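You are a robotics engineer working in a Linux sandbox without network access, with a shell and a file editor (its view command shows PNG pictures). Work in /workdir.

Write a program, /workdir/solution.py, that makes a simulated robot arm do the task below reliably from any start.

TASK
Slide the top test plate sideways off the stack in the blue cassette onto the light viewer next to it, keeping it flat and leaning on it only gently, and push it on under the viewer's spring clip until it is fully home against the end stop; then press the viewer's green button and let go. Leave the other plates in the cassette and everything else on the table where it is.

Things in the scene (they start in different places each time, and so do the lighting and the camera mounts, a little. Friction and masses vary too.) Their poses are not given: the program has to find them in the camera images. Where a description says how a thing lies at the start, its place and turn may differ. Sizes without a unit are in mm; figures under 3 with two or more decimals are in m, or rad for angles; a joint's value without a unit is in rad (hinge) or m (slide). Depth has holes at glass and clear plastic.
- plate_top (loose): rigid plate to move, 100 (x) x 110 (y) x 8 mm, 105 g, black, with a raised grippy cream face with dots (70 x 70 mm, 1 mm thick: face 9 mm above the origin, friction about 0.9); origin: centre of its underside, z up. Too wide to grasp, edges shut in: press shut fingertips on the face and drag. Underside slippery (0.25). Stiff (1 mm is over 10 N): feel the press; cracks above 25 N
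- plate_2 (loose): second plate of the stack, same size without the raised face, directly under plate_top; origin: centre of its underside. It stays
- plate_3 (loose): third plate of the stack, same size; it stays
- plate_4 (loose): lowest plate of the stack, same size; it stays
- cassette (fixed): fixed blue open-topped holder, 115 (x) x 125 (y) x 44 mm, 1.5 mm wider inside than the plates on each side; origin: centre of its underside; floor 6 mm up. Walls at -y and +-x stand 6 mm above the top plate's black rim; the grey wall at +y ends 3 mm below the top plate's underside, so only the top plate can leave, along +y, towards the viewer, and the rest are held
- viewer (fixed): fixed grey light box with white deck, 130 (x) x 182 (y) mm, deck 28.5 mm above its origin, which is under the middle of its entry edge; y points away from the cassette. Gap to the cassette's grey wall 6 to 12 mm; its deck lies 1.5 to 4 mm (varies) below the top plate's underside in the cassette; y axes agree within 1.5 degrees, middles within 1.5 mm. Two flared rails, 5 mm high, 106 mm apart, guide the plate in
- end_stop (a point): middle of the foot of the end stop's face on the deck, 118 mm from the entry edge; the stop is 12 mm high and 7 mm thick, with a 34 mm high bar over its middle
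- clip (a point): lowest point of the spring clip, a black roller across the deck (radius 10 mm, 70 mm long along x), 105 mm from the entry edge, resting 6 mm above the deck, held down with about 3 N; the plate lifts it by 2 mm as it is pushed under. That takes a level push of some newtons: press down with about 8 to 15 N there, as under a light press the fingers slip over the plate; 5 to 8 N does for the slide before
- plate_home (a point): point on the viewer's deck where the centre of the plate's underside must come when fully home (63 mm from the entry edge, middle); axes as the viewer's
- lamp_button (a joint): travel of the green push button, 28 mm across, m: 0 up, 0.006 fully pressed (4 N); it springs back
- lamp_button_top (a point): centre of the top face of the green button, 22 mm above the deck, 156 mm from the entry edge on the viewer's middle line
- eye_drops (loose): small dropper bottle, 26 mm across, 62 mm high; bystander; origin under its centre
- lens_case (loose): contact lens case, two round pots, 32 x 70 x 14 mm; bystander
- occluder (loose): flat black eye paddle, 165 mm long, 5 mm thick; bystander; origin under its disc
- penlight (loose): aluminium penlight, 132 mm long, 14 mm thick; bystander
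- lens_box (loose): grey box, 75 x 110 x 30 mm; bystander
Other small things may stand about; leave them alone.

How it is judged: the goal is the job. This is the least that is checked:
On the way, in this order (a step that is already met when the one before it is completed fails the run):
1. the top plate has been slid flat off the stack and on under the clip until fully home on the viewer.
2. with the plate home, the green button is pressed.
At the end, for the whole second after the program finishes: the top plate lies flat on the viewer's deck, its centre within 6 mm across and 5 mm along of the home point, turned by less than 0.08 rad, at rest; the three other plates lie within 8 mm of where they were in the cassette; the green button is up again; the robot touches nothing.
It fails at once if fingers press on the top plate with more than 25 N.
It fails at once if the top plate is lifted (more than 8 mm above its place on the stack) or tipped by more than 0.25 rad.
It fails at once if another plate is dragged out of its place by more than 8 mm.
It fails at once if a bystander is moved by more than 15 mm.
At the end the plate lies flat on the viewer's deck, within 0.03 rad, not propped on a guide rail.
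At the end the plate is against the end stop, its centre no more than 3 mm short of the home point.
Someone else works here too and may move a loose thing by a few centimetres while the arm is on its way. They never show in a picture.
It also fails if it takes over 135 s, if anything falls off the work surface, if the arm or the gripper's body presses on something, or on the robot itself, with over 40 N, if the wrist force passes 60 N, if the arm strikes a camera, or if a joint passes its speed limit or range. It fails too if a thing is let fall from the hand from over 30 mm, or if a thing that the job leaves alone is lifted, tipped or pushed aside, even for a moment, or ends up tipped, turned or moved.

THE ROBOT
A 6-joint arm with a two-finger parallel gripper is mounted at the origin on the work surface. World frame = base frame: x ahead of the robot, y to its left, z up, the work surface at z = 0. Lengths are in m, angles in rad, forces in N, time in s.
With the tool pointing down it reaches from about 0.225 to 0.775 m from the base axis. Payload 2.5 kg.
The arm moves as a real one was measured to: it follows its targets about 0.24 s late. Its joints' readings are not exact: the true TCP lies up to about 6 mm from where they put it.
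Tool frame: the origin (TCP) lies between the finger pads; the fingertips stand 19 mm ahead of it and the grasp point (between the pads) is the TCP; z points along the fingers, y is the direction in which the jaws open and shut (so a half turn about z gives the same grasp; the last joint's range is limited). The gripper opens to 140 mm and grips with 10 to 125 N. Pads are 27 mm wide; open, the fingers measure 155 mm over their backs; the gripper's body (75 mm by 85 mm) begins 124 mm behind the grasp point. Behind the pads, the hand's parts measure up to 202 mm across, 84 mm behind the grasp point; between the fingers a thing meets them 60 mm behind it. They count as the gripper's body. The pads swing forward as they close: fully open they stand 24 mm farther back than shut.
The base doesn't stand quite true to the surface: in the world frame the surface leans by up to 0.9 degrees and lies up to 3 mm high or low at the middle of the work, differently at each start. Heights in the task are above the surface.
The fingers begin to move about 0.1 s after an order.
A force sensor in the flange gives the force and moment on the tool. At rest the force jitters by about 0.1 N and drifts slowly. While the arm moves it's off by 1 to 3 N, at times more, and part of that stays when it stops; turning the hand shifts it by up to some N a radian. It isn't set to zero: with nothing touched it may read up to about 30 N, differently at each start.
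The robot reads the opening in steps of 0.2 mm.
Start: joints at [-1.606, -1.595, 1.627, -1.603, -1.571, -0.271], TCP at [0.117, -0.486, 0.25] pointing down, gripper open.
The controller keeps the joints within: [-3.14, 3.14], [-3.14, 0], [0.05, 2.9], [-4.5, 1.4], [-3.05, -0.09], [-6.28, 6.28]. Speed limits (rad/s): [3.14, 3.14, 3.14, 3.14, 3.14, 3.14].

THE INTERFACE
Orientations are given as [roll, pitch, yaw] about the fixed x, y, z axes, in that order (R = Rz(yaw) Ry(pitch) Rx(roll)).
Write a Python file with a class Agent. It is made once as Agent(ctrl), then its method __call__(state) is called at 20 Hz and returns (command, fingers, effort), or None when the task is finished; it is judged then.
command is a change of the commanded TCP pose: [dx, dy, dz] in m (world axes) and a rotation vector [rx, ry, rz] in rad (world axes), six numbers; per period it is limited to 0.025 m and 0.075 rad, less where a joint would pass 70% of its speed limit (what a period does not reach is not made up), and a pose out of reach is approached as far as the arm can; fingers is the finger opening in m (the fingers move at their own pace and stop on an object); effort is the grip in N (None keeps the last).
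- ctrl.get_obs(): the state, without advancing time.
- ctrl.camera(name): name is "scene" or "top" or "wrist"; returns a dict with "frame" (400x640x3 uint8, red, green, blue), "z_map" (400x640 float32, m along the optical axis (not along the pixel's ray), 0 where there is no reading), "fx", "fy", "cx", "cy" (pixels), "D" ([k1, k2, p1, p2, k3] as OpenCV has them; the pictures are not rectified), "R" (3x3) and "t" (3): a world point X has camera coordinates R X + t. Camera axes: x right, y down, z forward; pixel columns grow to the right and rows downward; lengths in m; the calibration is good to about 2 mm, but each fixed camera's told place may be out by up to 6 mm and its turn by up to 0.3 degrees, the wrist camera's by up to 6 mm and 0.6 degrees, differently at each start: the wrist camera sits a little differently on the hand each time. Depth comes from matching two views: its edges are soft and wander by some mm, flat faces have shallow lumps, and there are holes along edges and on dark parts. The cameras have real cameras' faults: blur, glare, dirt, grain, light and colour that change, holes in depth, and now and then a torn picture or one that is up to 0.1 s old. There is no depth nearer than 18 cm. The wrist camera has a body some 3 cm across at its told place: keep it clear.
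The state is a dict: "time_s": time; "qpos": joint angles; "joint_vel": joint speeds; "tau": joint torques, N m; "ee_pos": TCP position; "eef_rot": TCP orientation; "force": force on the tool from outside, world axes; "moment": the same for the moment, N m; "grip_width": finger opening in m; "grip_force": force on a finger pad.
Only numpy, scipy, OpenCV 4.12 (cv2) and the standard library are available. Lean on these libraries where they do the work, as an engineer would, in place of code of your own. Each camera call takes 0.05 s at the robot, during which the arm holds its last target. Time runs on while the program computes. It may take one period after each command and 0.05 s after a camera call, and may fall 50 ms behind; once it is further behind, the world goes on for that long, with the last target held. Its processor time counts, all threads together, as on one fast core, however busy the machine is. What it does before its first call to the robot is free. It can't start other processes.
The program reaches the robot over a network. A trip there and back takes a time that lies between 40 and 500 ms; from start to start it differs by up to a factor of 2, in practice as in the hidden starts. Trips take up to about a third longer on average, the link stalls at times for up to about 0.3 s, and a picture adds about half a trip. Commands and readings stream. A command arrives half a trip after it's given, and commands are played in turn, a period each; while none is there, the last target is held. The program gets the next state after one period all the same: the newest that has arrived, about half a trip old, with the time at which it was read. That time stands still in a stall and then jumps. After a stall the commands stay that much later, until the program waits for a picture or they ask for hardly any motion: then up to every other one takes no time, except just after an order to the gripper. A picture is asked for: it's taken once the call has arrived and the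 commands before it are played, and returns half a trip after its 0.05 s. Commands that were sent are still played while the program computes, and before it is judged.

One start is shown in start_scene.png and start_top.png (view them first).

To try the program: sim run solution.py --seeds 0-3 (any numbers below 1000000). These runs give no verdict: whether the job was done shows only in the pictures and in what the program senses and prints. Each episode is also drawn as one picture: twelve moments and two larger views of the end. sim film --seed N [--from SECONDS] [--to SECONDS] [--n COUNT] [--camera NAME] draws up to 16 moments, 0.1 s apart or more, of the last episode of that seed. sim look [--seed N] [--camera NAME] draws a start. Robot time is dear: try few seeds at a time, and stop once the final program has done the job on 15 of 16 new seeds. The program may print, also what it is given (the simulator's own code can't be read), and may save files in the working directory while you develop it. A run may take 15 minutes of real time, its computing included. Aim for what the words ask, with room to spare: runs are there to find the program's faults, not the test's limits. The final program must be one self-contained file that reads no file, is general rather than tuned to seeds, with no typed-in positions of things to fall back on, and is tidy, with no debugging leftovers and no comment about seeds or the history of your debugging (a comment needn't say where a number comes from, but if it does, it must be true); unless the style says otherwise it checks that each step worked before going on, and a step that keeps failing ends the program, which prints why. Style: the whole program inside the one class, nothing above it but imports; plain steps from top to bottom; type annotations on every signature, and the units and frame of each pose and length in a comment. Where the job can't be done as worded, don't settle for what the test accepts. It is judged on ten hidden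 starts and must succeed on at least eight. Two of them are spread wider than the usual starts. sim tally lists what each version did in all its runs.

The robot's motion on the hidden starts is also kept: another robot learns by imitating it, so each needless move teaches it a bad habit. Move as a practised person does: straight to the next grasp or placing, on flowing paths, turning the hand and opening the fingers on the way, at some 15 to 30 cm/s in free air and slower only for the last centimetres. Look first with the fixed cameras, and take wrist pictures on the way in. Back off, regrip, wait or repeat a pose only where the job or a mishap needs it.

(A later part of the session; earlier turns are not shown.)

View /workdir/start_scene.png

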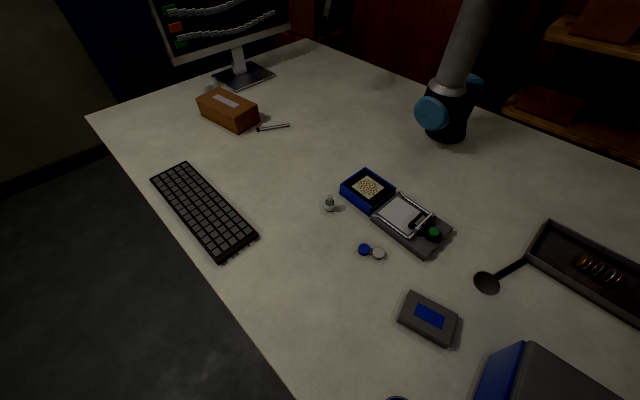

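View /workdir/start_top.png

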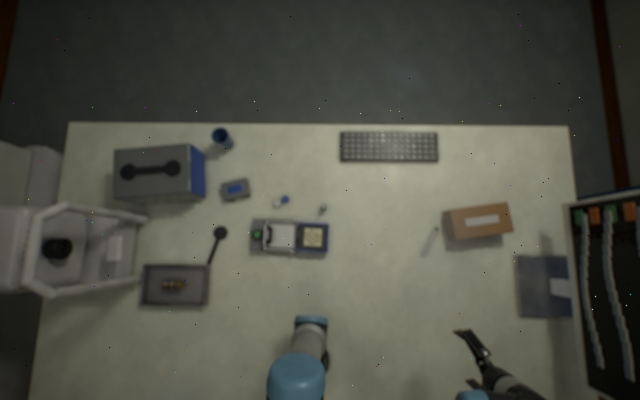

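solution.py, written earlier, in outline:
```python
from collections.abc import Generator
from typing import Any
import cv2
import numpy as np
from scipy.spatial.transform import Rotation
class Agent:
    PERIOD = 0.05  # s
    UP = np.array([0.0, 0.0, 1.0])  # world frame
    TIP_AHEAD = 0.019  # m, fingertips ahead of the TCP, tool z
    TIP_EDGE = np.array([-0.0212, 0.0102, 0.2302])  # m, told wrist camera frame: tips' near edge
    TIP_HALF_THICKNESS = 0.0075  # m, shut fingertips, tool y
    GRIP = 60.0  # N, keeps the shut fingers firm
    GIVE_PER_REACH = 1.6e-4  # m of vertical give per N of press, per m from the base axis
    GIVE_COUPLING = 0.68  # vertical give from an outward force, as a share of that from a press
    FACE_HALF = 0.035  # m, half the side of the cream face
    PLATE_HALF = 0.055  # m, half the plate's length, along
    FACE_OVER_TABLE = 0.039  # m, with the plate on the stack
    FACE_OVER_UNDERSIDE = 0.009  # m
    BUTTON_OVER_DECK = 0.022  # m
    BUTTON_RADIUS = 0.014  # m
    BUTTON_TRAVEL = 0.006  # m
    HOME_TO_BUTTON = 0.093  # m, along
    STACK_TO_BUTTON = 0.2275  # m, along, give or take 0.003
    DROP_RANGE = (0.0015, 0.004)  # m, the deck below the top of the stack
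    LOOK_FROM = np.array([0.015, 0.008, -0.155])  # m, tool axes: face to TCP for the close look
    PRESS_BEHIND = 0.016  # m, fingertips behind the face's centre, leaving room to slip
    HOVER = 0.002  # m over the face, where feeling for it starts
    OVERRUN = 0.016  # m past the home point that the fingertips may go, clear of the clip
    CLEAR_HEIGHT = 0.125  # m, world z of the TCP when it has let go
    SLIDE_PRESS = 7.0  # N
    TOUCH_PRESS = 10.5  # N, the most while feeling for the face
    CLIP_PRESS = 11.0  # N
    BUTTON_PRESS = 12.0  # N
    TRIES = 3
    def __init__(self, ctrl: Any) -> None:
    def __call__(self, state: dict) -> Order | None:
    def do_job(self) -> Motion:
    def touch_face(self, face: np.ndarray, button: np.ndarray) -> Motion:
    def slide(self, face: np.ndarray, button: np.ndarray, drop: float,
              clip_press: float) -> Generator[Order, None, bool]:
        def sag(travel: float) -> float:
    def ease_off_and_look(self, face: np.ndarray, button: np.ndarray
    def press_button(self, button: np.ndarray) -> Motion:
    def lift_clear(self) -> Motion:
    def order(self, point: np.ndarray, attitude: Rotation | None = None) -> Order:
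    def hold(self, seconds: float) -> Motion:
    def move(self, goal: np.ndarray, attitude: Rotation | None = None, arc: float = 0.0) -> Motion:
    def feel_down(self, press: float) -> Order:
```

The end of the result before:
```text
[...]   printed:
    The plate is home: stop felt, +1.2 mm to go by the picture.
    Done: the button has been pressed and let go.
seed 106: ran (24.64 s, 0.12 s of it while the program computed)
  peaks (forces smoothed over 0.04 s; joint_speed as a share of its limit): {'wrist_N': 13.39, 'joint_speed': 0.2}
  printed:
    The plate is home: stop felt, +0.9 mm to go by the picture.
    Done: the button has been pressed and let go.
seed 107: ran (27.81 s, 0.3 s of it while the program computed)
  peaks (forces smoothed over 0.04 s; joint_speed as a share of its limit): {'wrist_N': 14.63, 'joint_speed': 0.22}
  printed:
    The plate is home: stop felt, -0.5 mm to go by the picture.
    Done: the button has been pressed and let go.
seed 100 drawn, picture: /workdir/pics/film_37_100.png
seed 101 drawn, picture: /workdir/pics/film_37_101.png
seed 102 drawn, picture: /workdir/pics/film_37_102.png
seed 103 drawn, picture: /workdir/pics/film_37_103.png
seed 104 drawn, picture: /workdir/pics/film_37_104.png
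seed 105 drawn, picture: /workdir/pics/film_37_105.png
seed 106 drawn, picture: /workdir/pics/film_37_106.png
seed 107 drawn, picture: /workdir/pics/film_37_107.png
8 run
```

```bash
cd /workdir; sim run solution.py --seeds 108-115 | grep -v drawn; sim tally | tail -4; python3 - <<'E'
import cv2,glob,numpy as np
ims=[]
for s in range(100,116):
    im=cv2.imread(glob.glob(f'pics/film_*_{s}.png')[0])[675:,:600].copy(); cv2.putText(im,str(s),(500,30),0,1,(0,0,255),2); ims.append(im)
cv2.imwrite('dev/w.png',np.vstack([np.hstack(ims[i:i+4]) for i in range(0,16,4)]))
E
```

View /workdir/dev/w.png

```text
seed 108: ran (21.96 s, 0.17 s of it while the program computed)
  peaks (forces smoothed over 0.04 s; joint_speed as a share of its limit): {'wrist_N': 14.79, 'joint_speed': 0.2}
  printed:
    The plate is home: stop felt, +1.9 mm to go by the picture.
    Done: the button has been pressed and let go.
seed 109: ran (27.72 s, 0.29 s of it while the program computed)
  peaks (forces smoothed over 0.04 s; joint_speed as a share of its limit): {'wrist_N': 14.11, 'joint_speed': 0.23}
  printed:
    The plate is home: stop felt, +1.2 mm to go by the picture.
    Done: the button has been pressed and let go.
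seed 110: ran (27.06 s, 0.2 s of it while the program computed)
  peaks (forces smoothed over 0.04 s; joint_speed as a share of its limit): {'wrist_N': 13.3, 'joint_speed': 0.21}
  printed:
    The plate is home: stop felt, +1.5 mm to go by the picture.
    Done: the button has been pressed and let go.
seed 111: ran (27.72 s, 0.18 s of it while the program computed)
  peaks (forces smoothed over 0.04 s; joint_speed as a share of its limit): {'wrist_N': 14.01, 'joint_speed': 0.2}
  printed:
    The plate is home: stop felt, +0.1 mm to go by the picture.
    Done: the button has been pressed and let go.
seed 112: ran (23.87 s, 0.05 s of it while the program computed)
  peaks (forces smoothed over 0.04 s; joint_speed as a share of its limit): {'wrist_N': 15.51, 'joint_speed': 0.22}
  printed:
    The plate is home: stop felt, +1.4 mm to go by the picture.
    Done: the button has been pressed and let go.
seed 113: ran (24.41 s, 0.17 s of it while the program computed)
  peaks (forces smoothed over 0.04 s; joint_speed as a share of its limit): {'wrist_N': 15.15, 'joint_speed': 0.2}
  printed:
    The plate is home: stop felt, -0.4 mm to go by the picture.
    Done: the button has been pressed and let go.
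seed 114: ran (24.22 s, 0.16 s of it while the program computed)
  peaks (forces smoothed over 0.04 s; joint_speed as a share of its limit): {'wrist_N': 13.95, 'joint_speed': 0.22}
  printed:
    The plate is home: stop felt, +1.1 mm to go by the picture.
    Done: the button has been pressed and let go.
seed 115: ran (24.93 s, 0.12 s of it while the program computed)
  peaks (forces smoothed over 0.04 s; joint_speed as a share of its limit): {'wrist_N': 13.2, 'joint_speed': 0.22}
  printed:
    The plate is home: stop felt, +0.4 mm to go by the picture.
    Done: the button has been pressed and let go.
8 run
version 5, dev/run.py: 8 runs, on seeds 10-17; peak wrist force 23 N, highest fall 0 mm, largest shift of a thing to be left alone 0 mm
version 6, dev/run.py: 3 runs, on seeds 6,11,13; peak wrist force 35 N, highest fall 0 mm, largest shift of a thing to be left alone 0 mm
version 7, dev/run.py: 2 runs, on seeds 6,11; peak wrist force 22 N, highest fall 0 mm, largest shift of a thing to be left alone 0 mm
version 8, solution.py as it stands: 16 runs, on seeds 100-115; peak wrist force 16 N, highest fall 0 mm, largest shift of a thing to be left alone 0 mm
```

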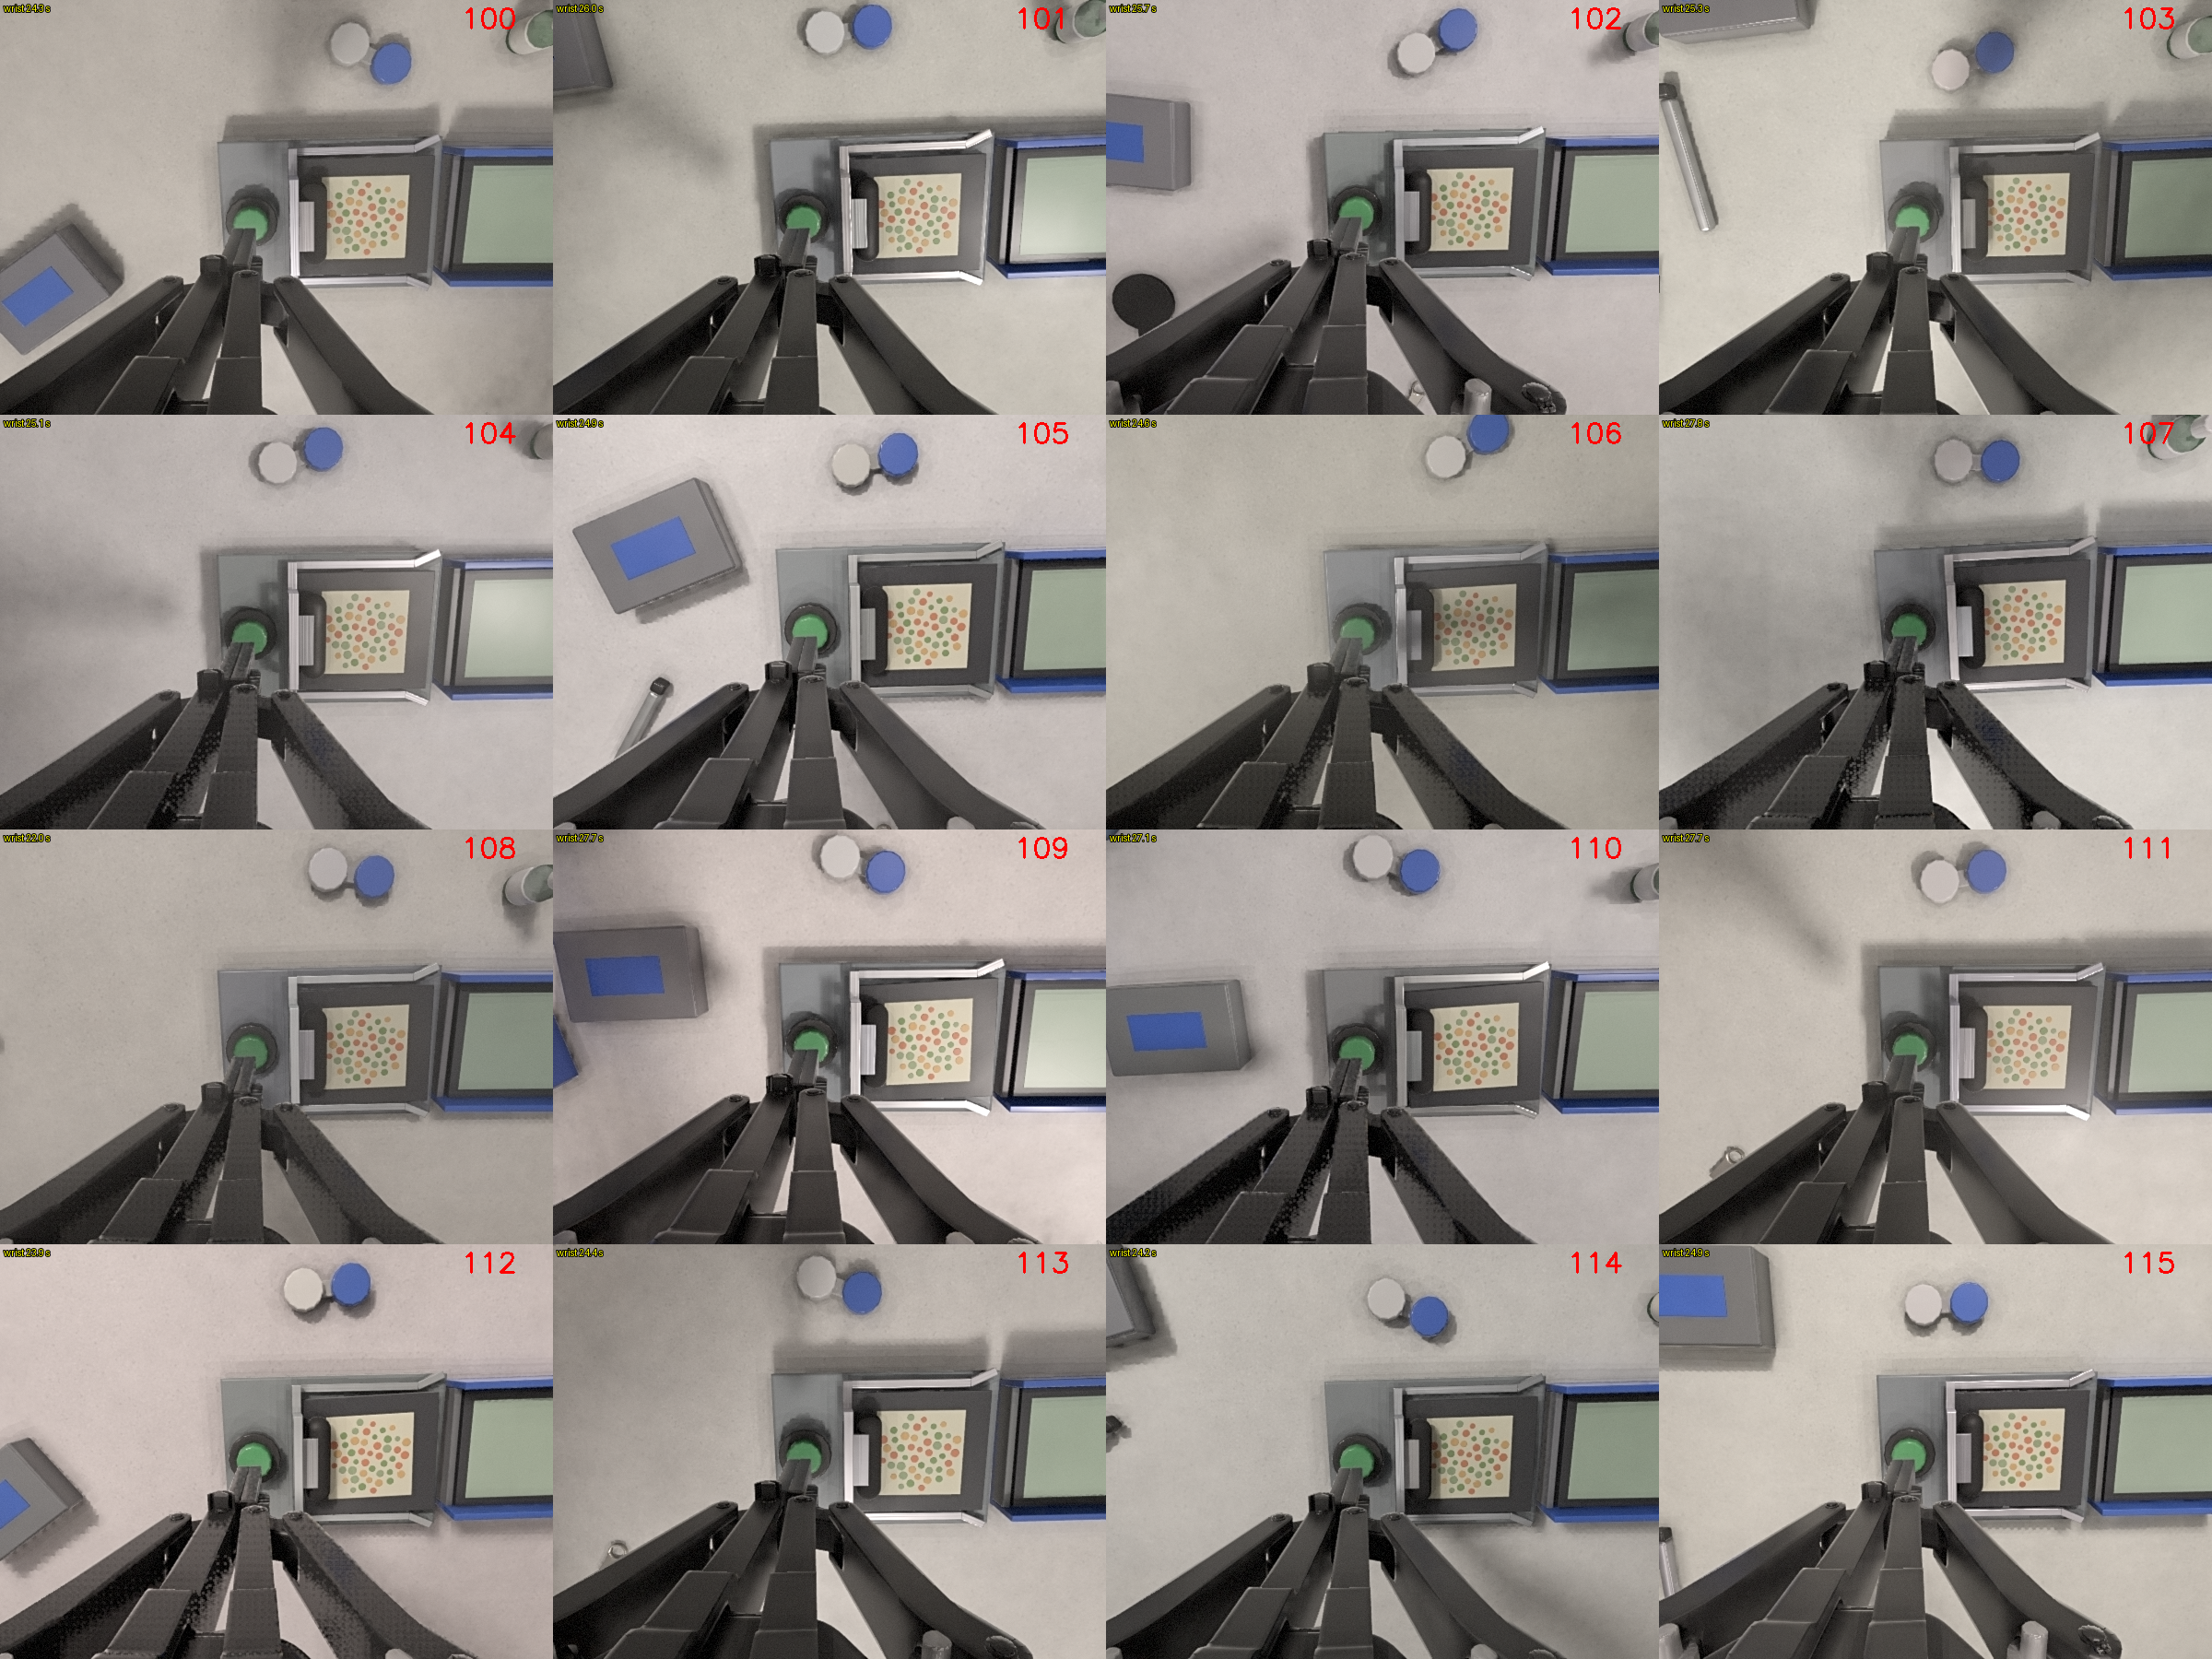

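```bash
cd /workdir; cat > dev/skew.py <<'E'
import cv2,glob,numpy as np,sys
def line(g,xs,y0,y1,sign):
    P=[]
    for x in xs:
        d=sign*np.diff(g[y0(x):y1(x),x]); k=d.argmax(); sl=np.arange(max(k-1,0),min(k+2,len(d))); w=np.maximum(d[sl],1e-6); P.append((x,y0(x)+(sl*w).sum()/w.sum()))
    v=cv2.fitLine(np.array(P,'f4'),cv2.DIST_HUBER,0.3,.01,.01).ravel(); return v[1]/v[0]
ims=[]
for s in range(int(sys.argv[1]),int(sys.argv[2])+1):
    im=cv2.imread(sorted(glob.glob(f'pics/film_*_{s}.png'))[-1])[675:,:600].copy(); f=im.astype('f4'); g=f.mean(2)
    yel=cv2.morphologyEx(((f[...,2]-f[...,0]>14)&(f[...,2]>f[...,1]-3)&(g>100)).astype('u1'),cv2.MORPH_CLOSE,np.ones((5,5))); yel[:160]=0; yel[300:]=0; yel[:,:340]=0; yel[:,460:]=0
    ys,xs=np.nonzero(yel); top=int(np.percentile(ys,1)); x0,x1=int(np.percentile(xs,2)),int(np.percentile(xs,98))
    a=line(g,range(x0+14,x1-2),lambda x:top-6,lambda x:top+7,1)
    b=line(g,range(250,440),lambda x:top-48,lambda x:top-30,-1) 
    bx=line(g,range(250,305),lambda x:top-50,lambda x:top-25,-1)
    print(s,'face edge %.3f viewer edge %.3f %.3f'%(a,b,bx))
    c=cv2.resize(im[135:320,290:490],None,fx=2.7,fy=2.7,interpolation=cv2.INTER_CUBIC); cv2.putText(c,str(s),(440,490),0,1,(0,0,255),2); ims.append(c)
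while len(ims)%4: ims.append(c*0)
cv2.imwrite('dev/w.png',np.vstack([np.hstack(ims[i:i+4]) for i in range(0,len(ims),4)]))
E
python3 dev/skew.py 100 115
```

View /workdir/dev/w.png

```text
100 face edge -0.025 viewer edge 0.007 0.118
101 face edge -0.040 viewer edge 0.035 -0.023
102 face edge -0.017 viewer edge -0.019 0.000
103 face edge -0.028 viewer edge -0.022 0.004
104 face edge -0.008 viewer edge 0.059 0.004
105 face edge -0.029 viewer edge -0.028 -0.031
106 face edge -0.063 viewer edge 0.027 -0.005
107 face edge -0.055 viewer edge -0.057 -0.059
108 face edge -0.043 viewer edge -0.045 -0.029
109 face edge -0.052 viewer edge 0.044 -0.049
110 face edge -0.071 viewer edge -0.026 -0.020
111 face edge -0.003 viewer edge 0.027 0.143
112 face edge -0.060 viewer edge -0.022 -0.028
113 face edge -0.015 viewer edge 0.010 -0.148
114 face edge -0.033 viewer edge -0.024 -0.020
115 face edge -0.017 viewer edge -0.014 0.056
```

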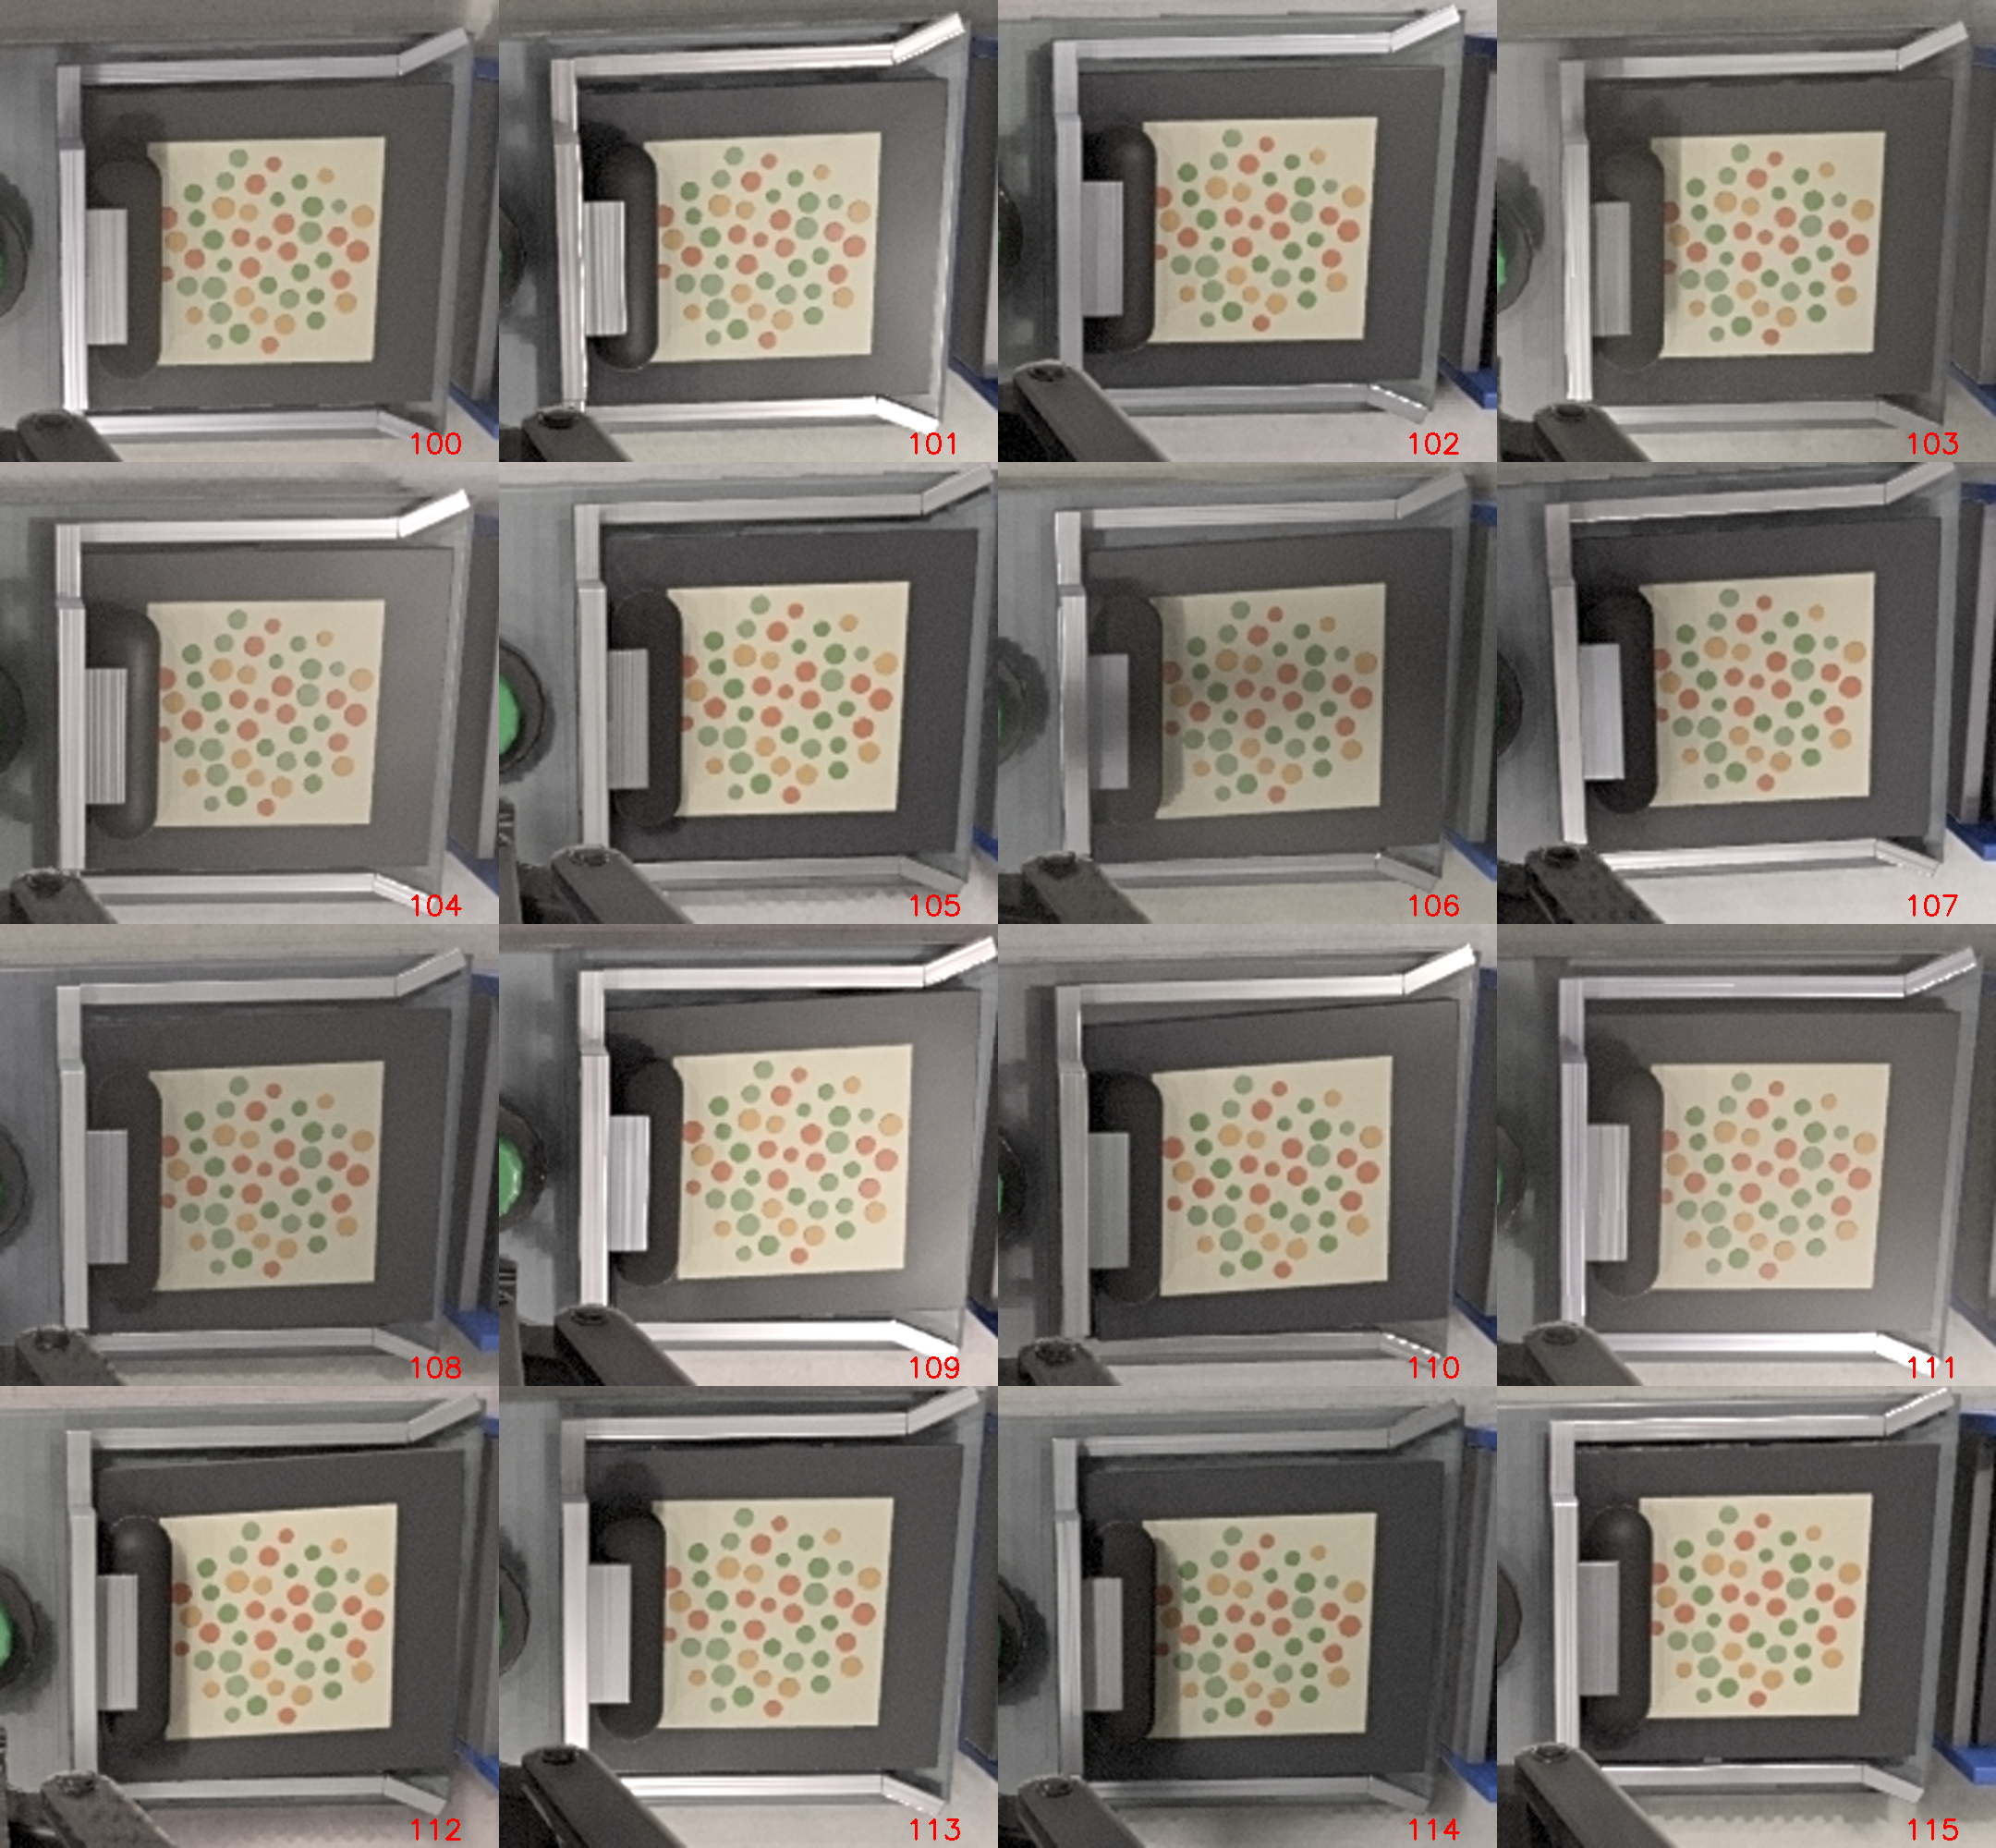

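```bash
cd /workdir; cat > dev/sk2.py <<'E'
import sys,pickle,numpy as np,glob,cv2,os; sys.path.insert(0,'.')
from solution import Agent
from scipy.spatial.transform import Rotation
class C:
    def get_obs(s): return s.s
def ang(a,p,c,u,A,B):
    best=[]
    T=np.arange(-.1,.1,.002)
    for t in T:
        v=Rotation.from_rotvec([0,0,t]).apply(u); r=np.cross(v,[0,0,1])
        x,y=np.mgrid[A[0]:A[1]:1.,B[0]:B[1]:.3]*1e-3
        g=a.sample(p,c+x[...,None]*v+y[...,None]*r).mean(2).mean(0); best.append((np.diff(g)**2).sum())
    return T[np.argmax(cv2.GaussianBlur(np.array(best)[None],(7,1),1.5))]
fns=[f'dev/log_{k}.pkl' for k in sys.argv[1:]] or sorted(glob.glob('dev/log_*.pkl'),key=os.path.getmtime)
for fn in fns:
    log,ev,pics=pickle.load(open(fn,'rb')); c=C(); c.s=pics[0][2]; a=Agent(c)
    ag=[e for e in ev if e[0]=='again'][-1]; te=ev[0][6].copy(); te[2]-=ev[1][1]; p,s=pics[-1][1:]
    u=a.direction(ev[0][3],ev[0][4]); r=np.cross(u,[0,0,1]); f=ag[1]+te
    fa=ang(a,p,f,u,(-32,28),(29,42)); ra=ang(a,p,f,u,(-35,45),(51,66))
    print(fn,'skew %+.3f  rail vs path %+.3f  lean across %+.1f  finger right of face %+.1f  button right of path %+.1f short %+.1f  p %.1f'%(fa-ra,ra,ev[0][7]@r*1e3,(s['ee_pos']-ag[1])@r*1e3,(ag[2]-ev[0][4])@r*1e3,ag[3]*1e3,ag[4]*1e3))
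E
python3 dev/sk2.py
```

```text
dev/log_0.228.pkl skew +0.010  rail vs path -0.004  lean across +3.1  finger right of face -1.0  button right of path +3.2 short -1.1  p -0.2
dev/log_2.455.pkl skew +0.024  rail vs path +0.006  lean across +13.6  finger right of face +0.0  button right of path +1.3 short +1.6  p -3.9
dev/log_0.482.pkl skew +0.002  rail vs path -0.004  lean across -14.3  finger right of face -0.3  button right of path +2.5 short +1.2  p -5.1
dev/log_0.748.pkl skew +0.004  rail vs path -0.008  lean across -5.5  finger right of face -1.1  button right of path +1.0 short +0.1  p 1.6
dev/log_1.455.pkl skew +0.002  rail vs path +0.004  lean across +5.0  finger right of face -2.0  button right of path +4.1 short +0.1  p 3.4
dev/log_6.570.pkl skew +0.000  rail vs path -0.006  lean across -13.2  finger right of face -2.2  button right of path +3.0 short +1.1  p 4.5
dev/log_0.302.pkl skew -0.002  rail vs path -0.002  lean across -7.1  finger right of face -2.0  button right of path +1.9 short +0.4  p 8.6
dev/log_2.447.pkl skew +0.000  rail vs path +0.006  lean across -9.9  finger right of face -0.7  button right of path +1.0 short +1.1  p 1.7
dev/log_2.898.pkl skew +0.014  rail vs path -0.010  lean across +10.6  finger right of face -0.8  button right of path +1.0 short +1.3  p 1.1
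dev/log_2.030.pkl skew -0.004  rail vs path +0.014  lean across -13.6  finger right of face -1.8  button right of path +1.9 short +1.2  p 3.8
dev/log_3.311.pkl skew -0.004  rail vs path +0.008  lean across +4.4  finger right of face -0.7  button right of path +2.0 short +0.4  p 10.9
dev/log_0.678.pkl skew +0.000  rail vs path +0.004  lean across -5.0  finger right of face -2.4  button right of path +2.6 short -0.3  p 4.0
dev/log_3.179.pkl skew -0.006  rail vs path +0.004  lean across -3.9  finger right of face -2.0  button right of path +2.7 short -0.5  p 0.0
dev/log_6.221.pkl skew +0.002  rail vs path +0.006  lean across +0.5  finger right of face -1.1  button right of path +1.3 short -0.5  p 5.9
dev/log_1.941.pkl skew -0.006  rail vs path +0.004  lean across -5.3  finger right of face -1.0  button right of path +1.7 short -0.4  p -1.4
dev/log_2.161.pkl skew -0.016  rail vs path -0.008  lean across -12.3  finger right of face -2.1  button right of path +3.3 short +0.8  p -2.5
dev/log_3.945.pkl skew -0.004  rail vs path -0.010  lean across +1.9  finger right of face -1.4  button right of path +1.3 short +0.4  p 4.5
```

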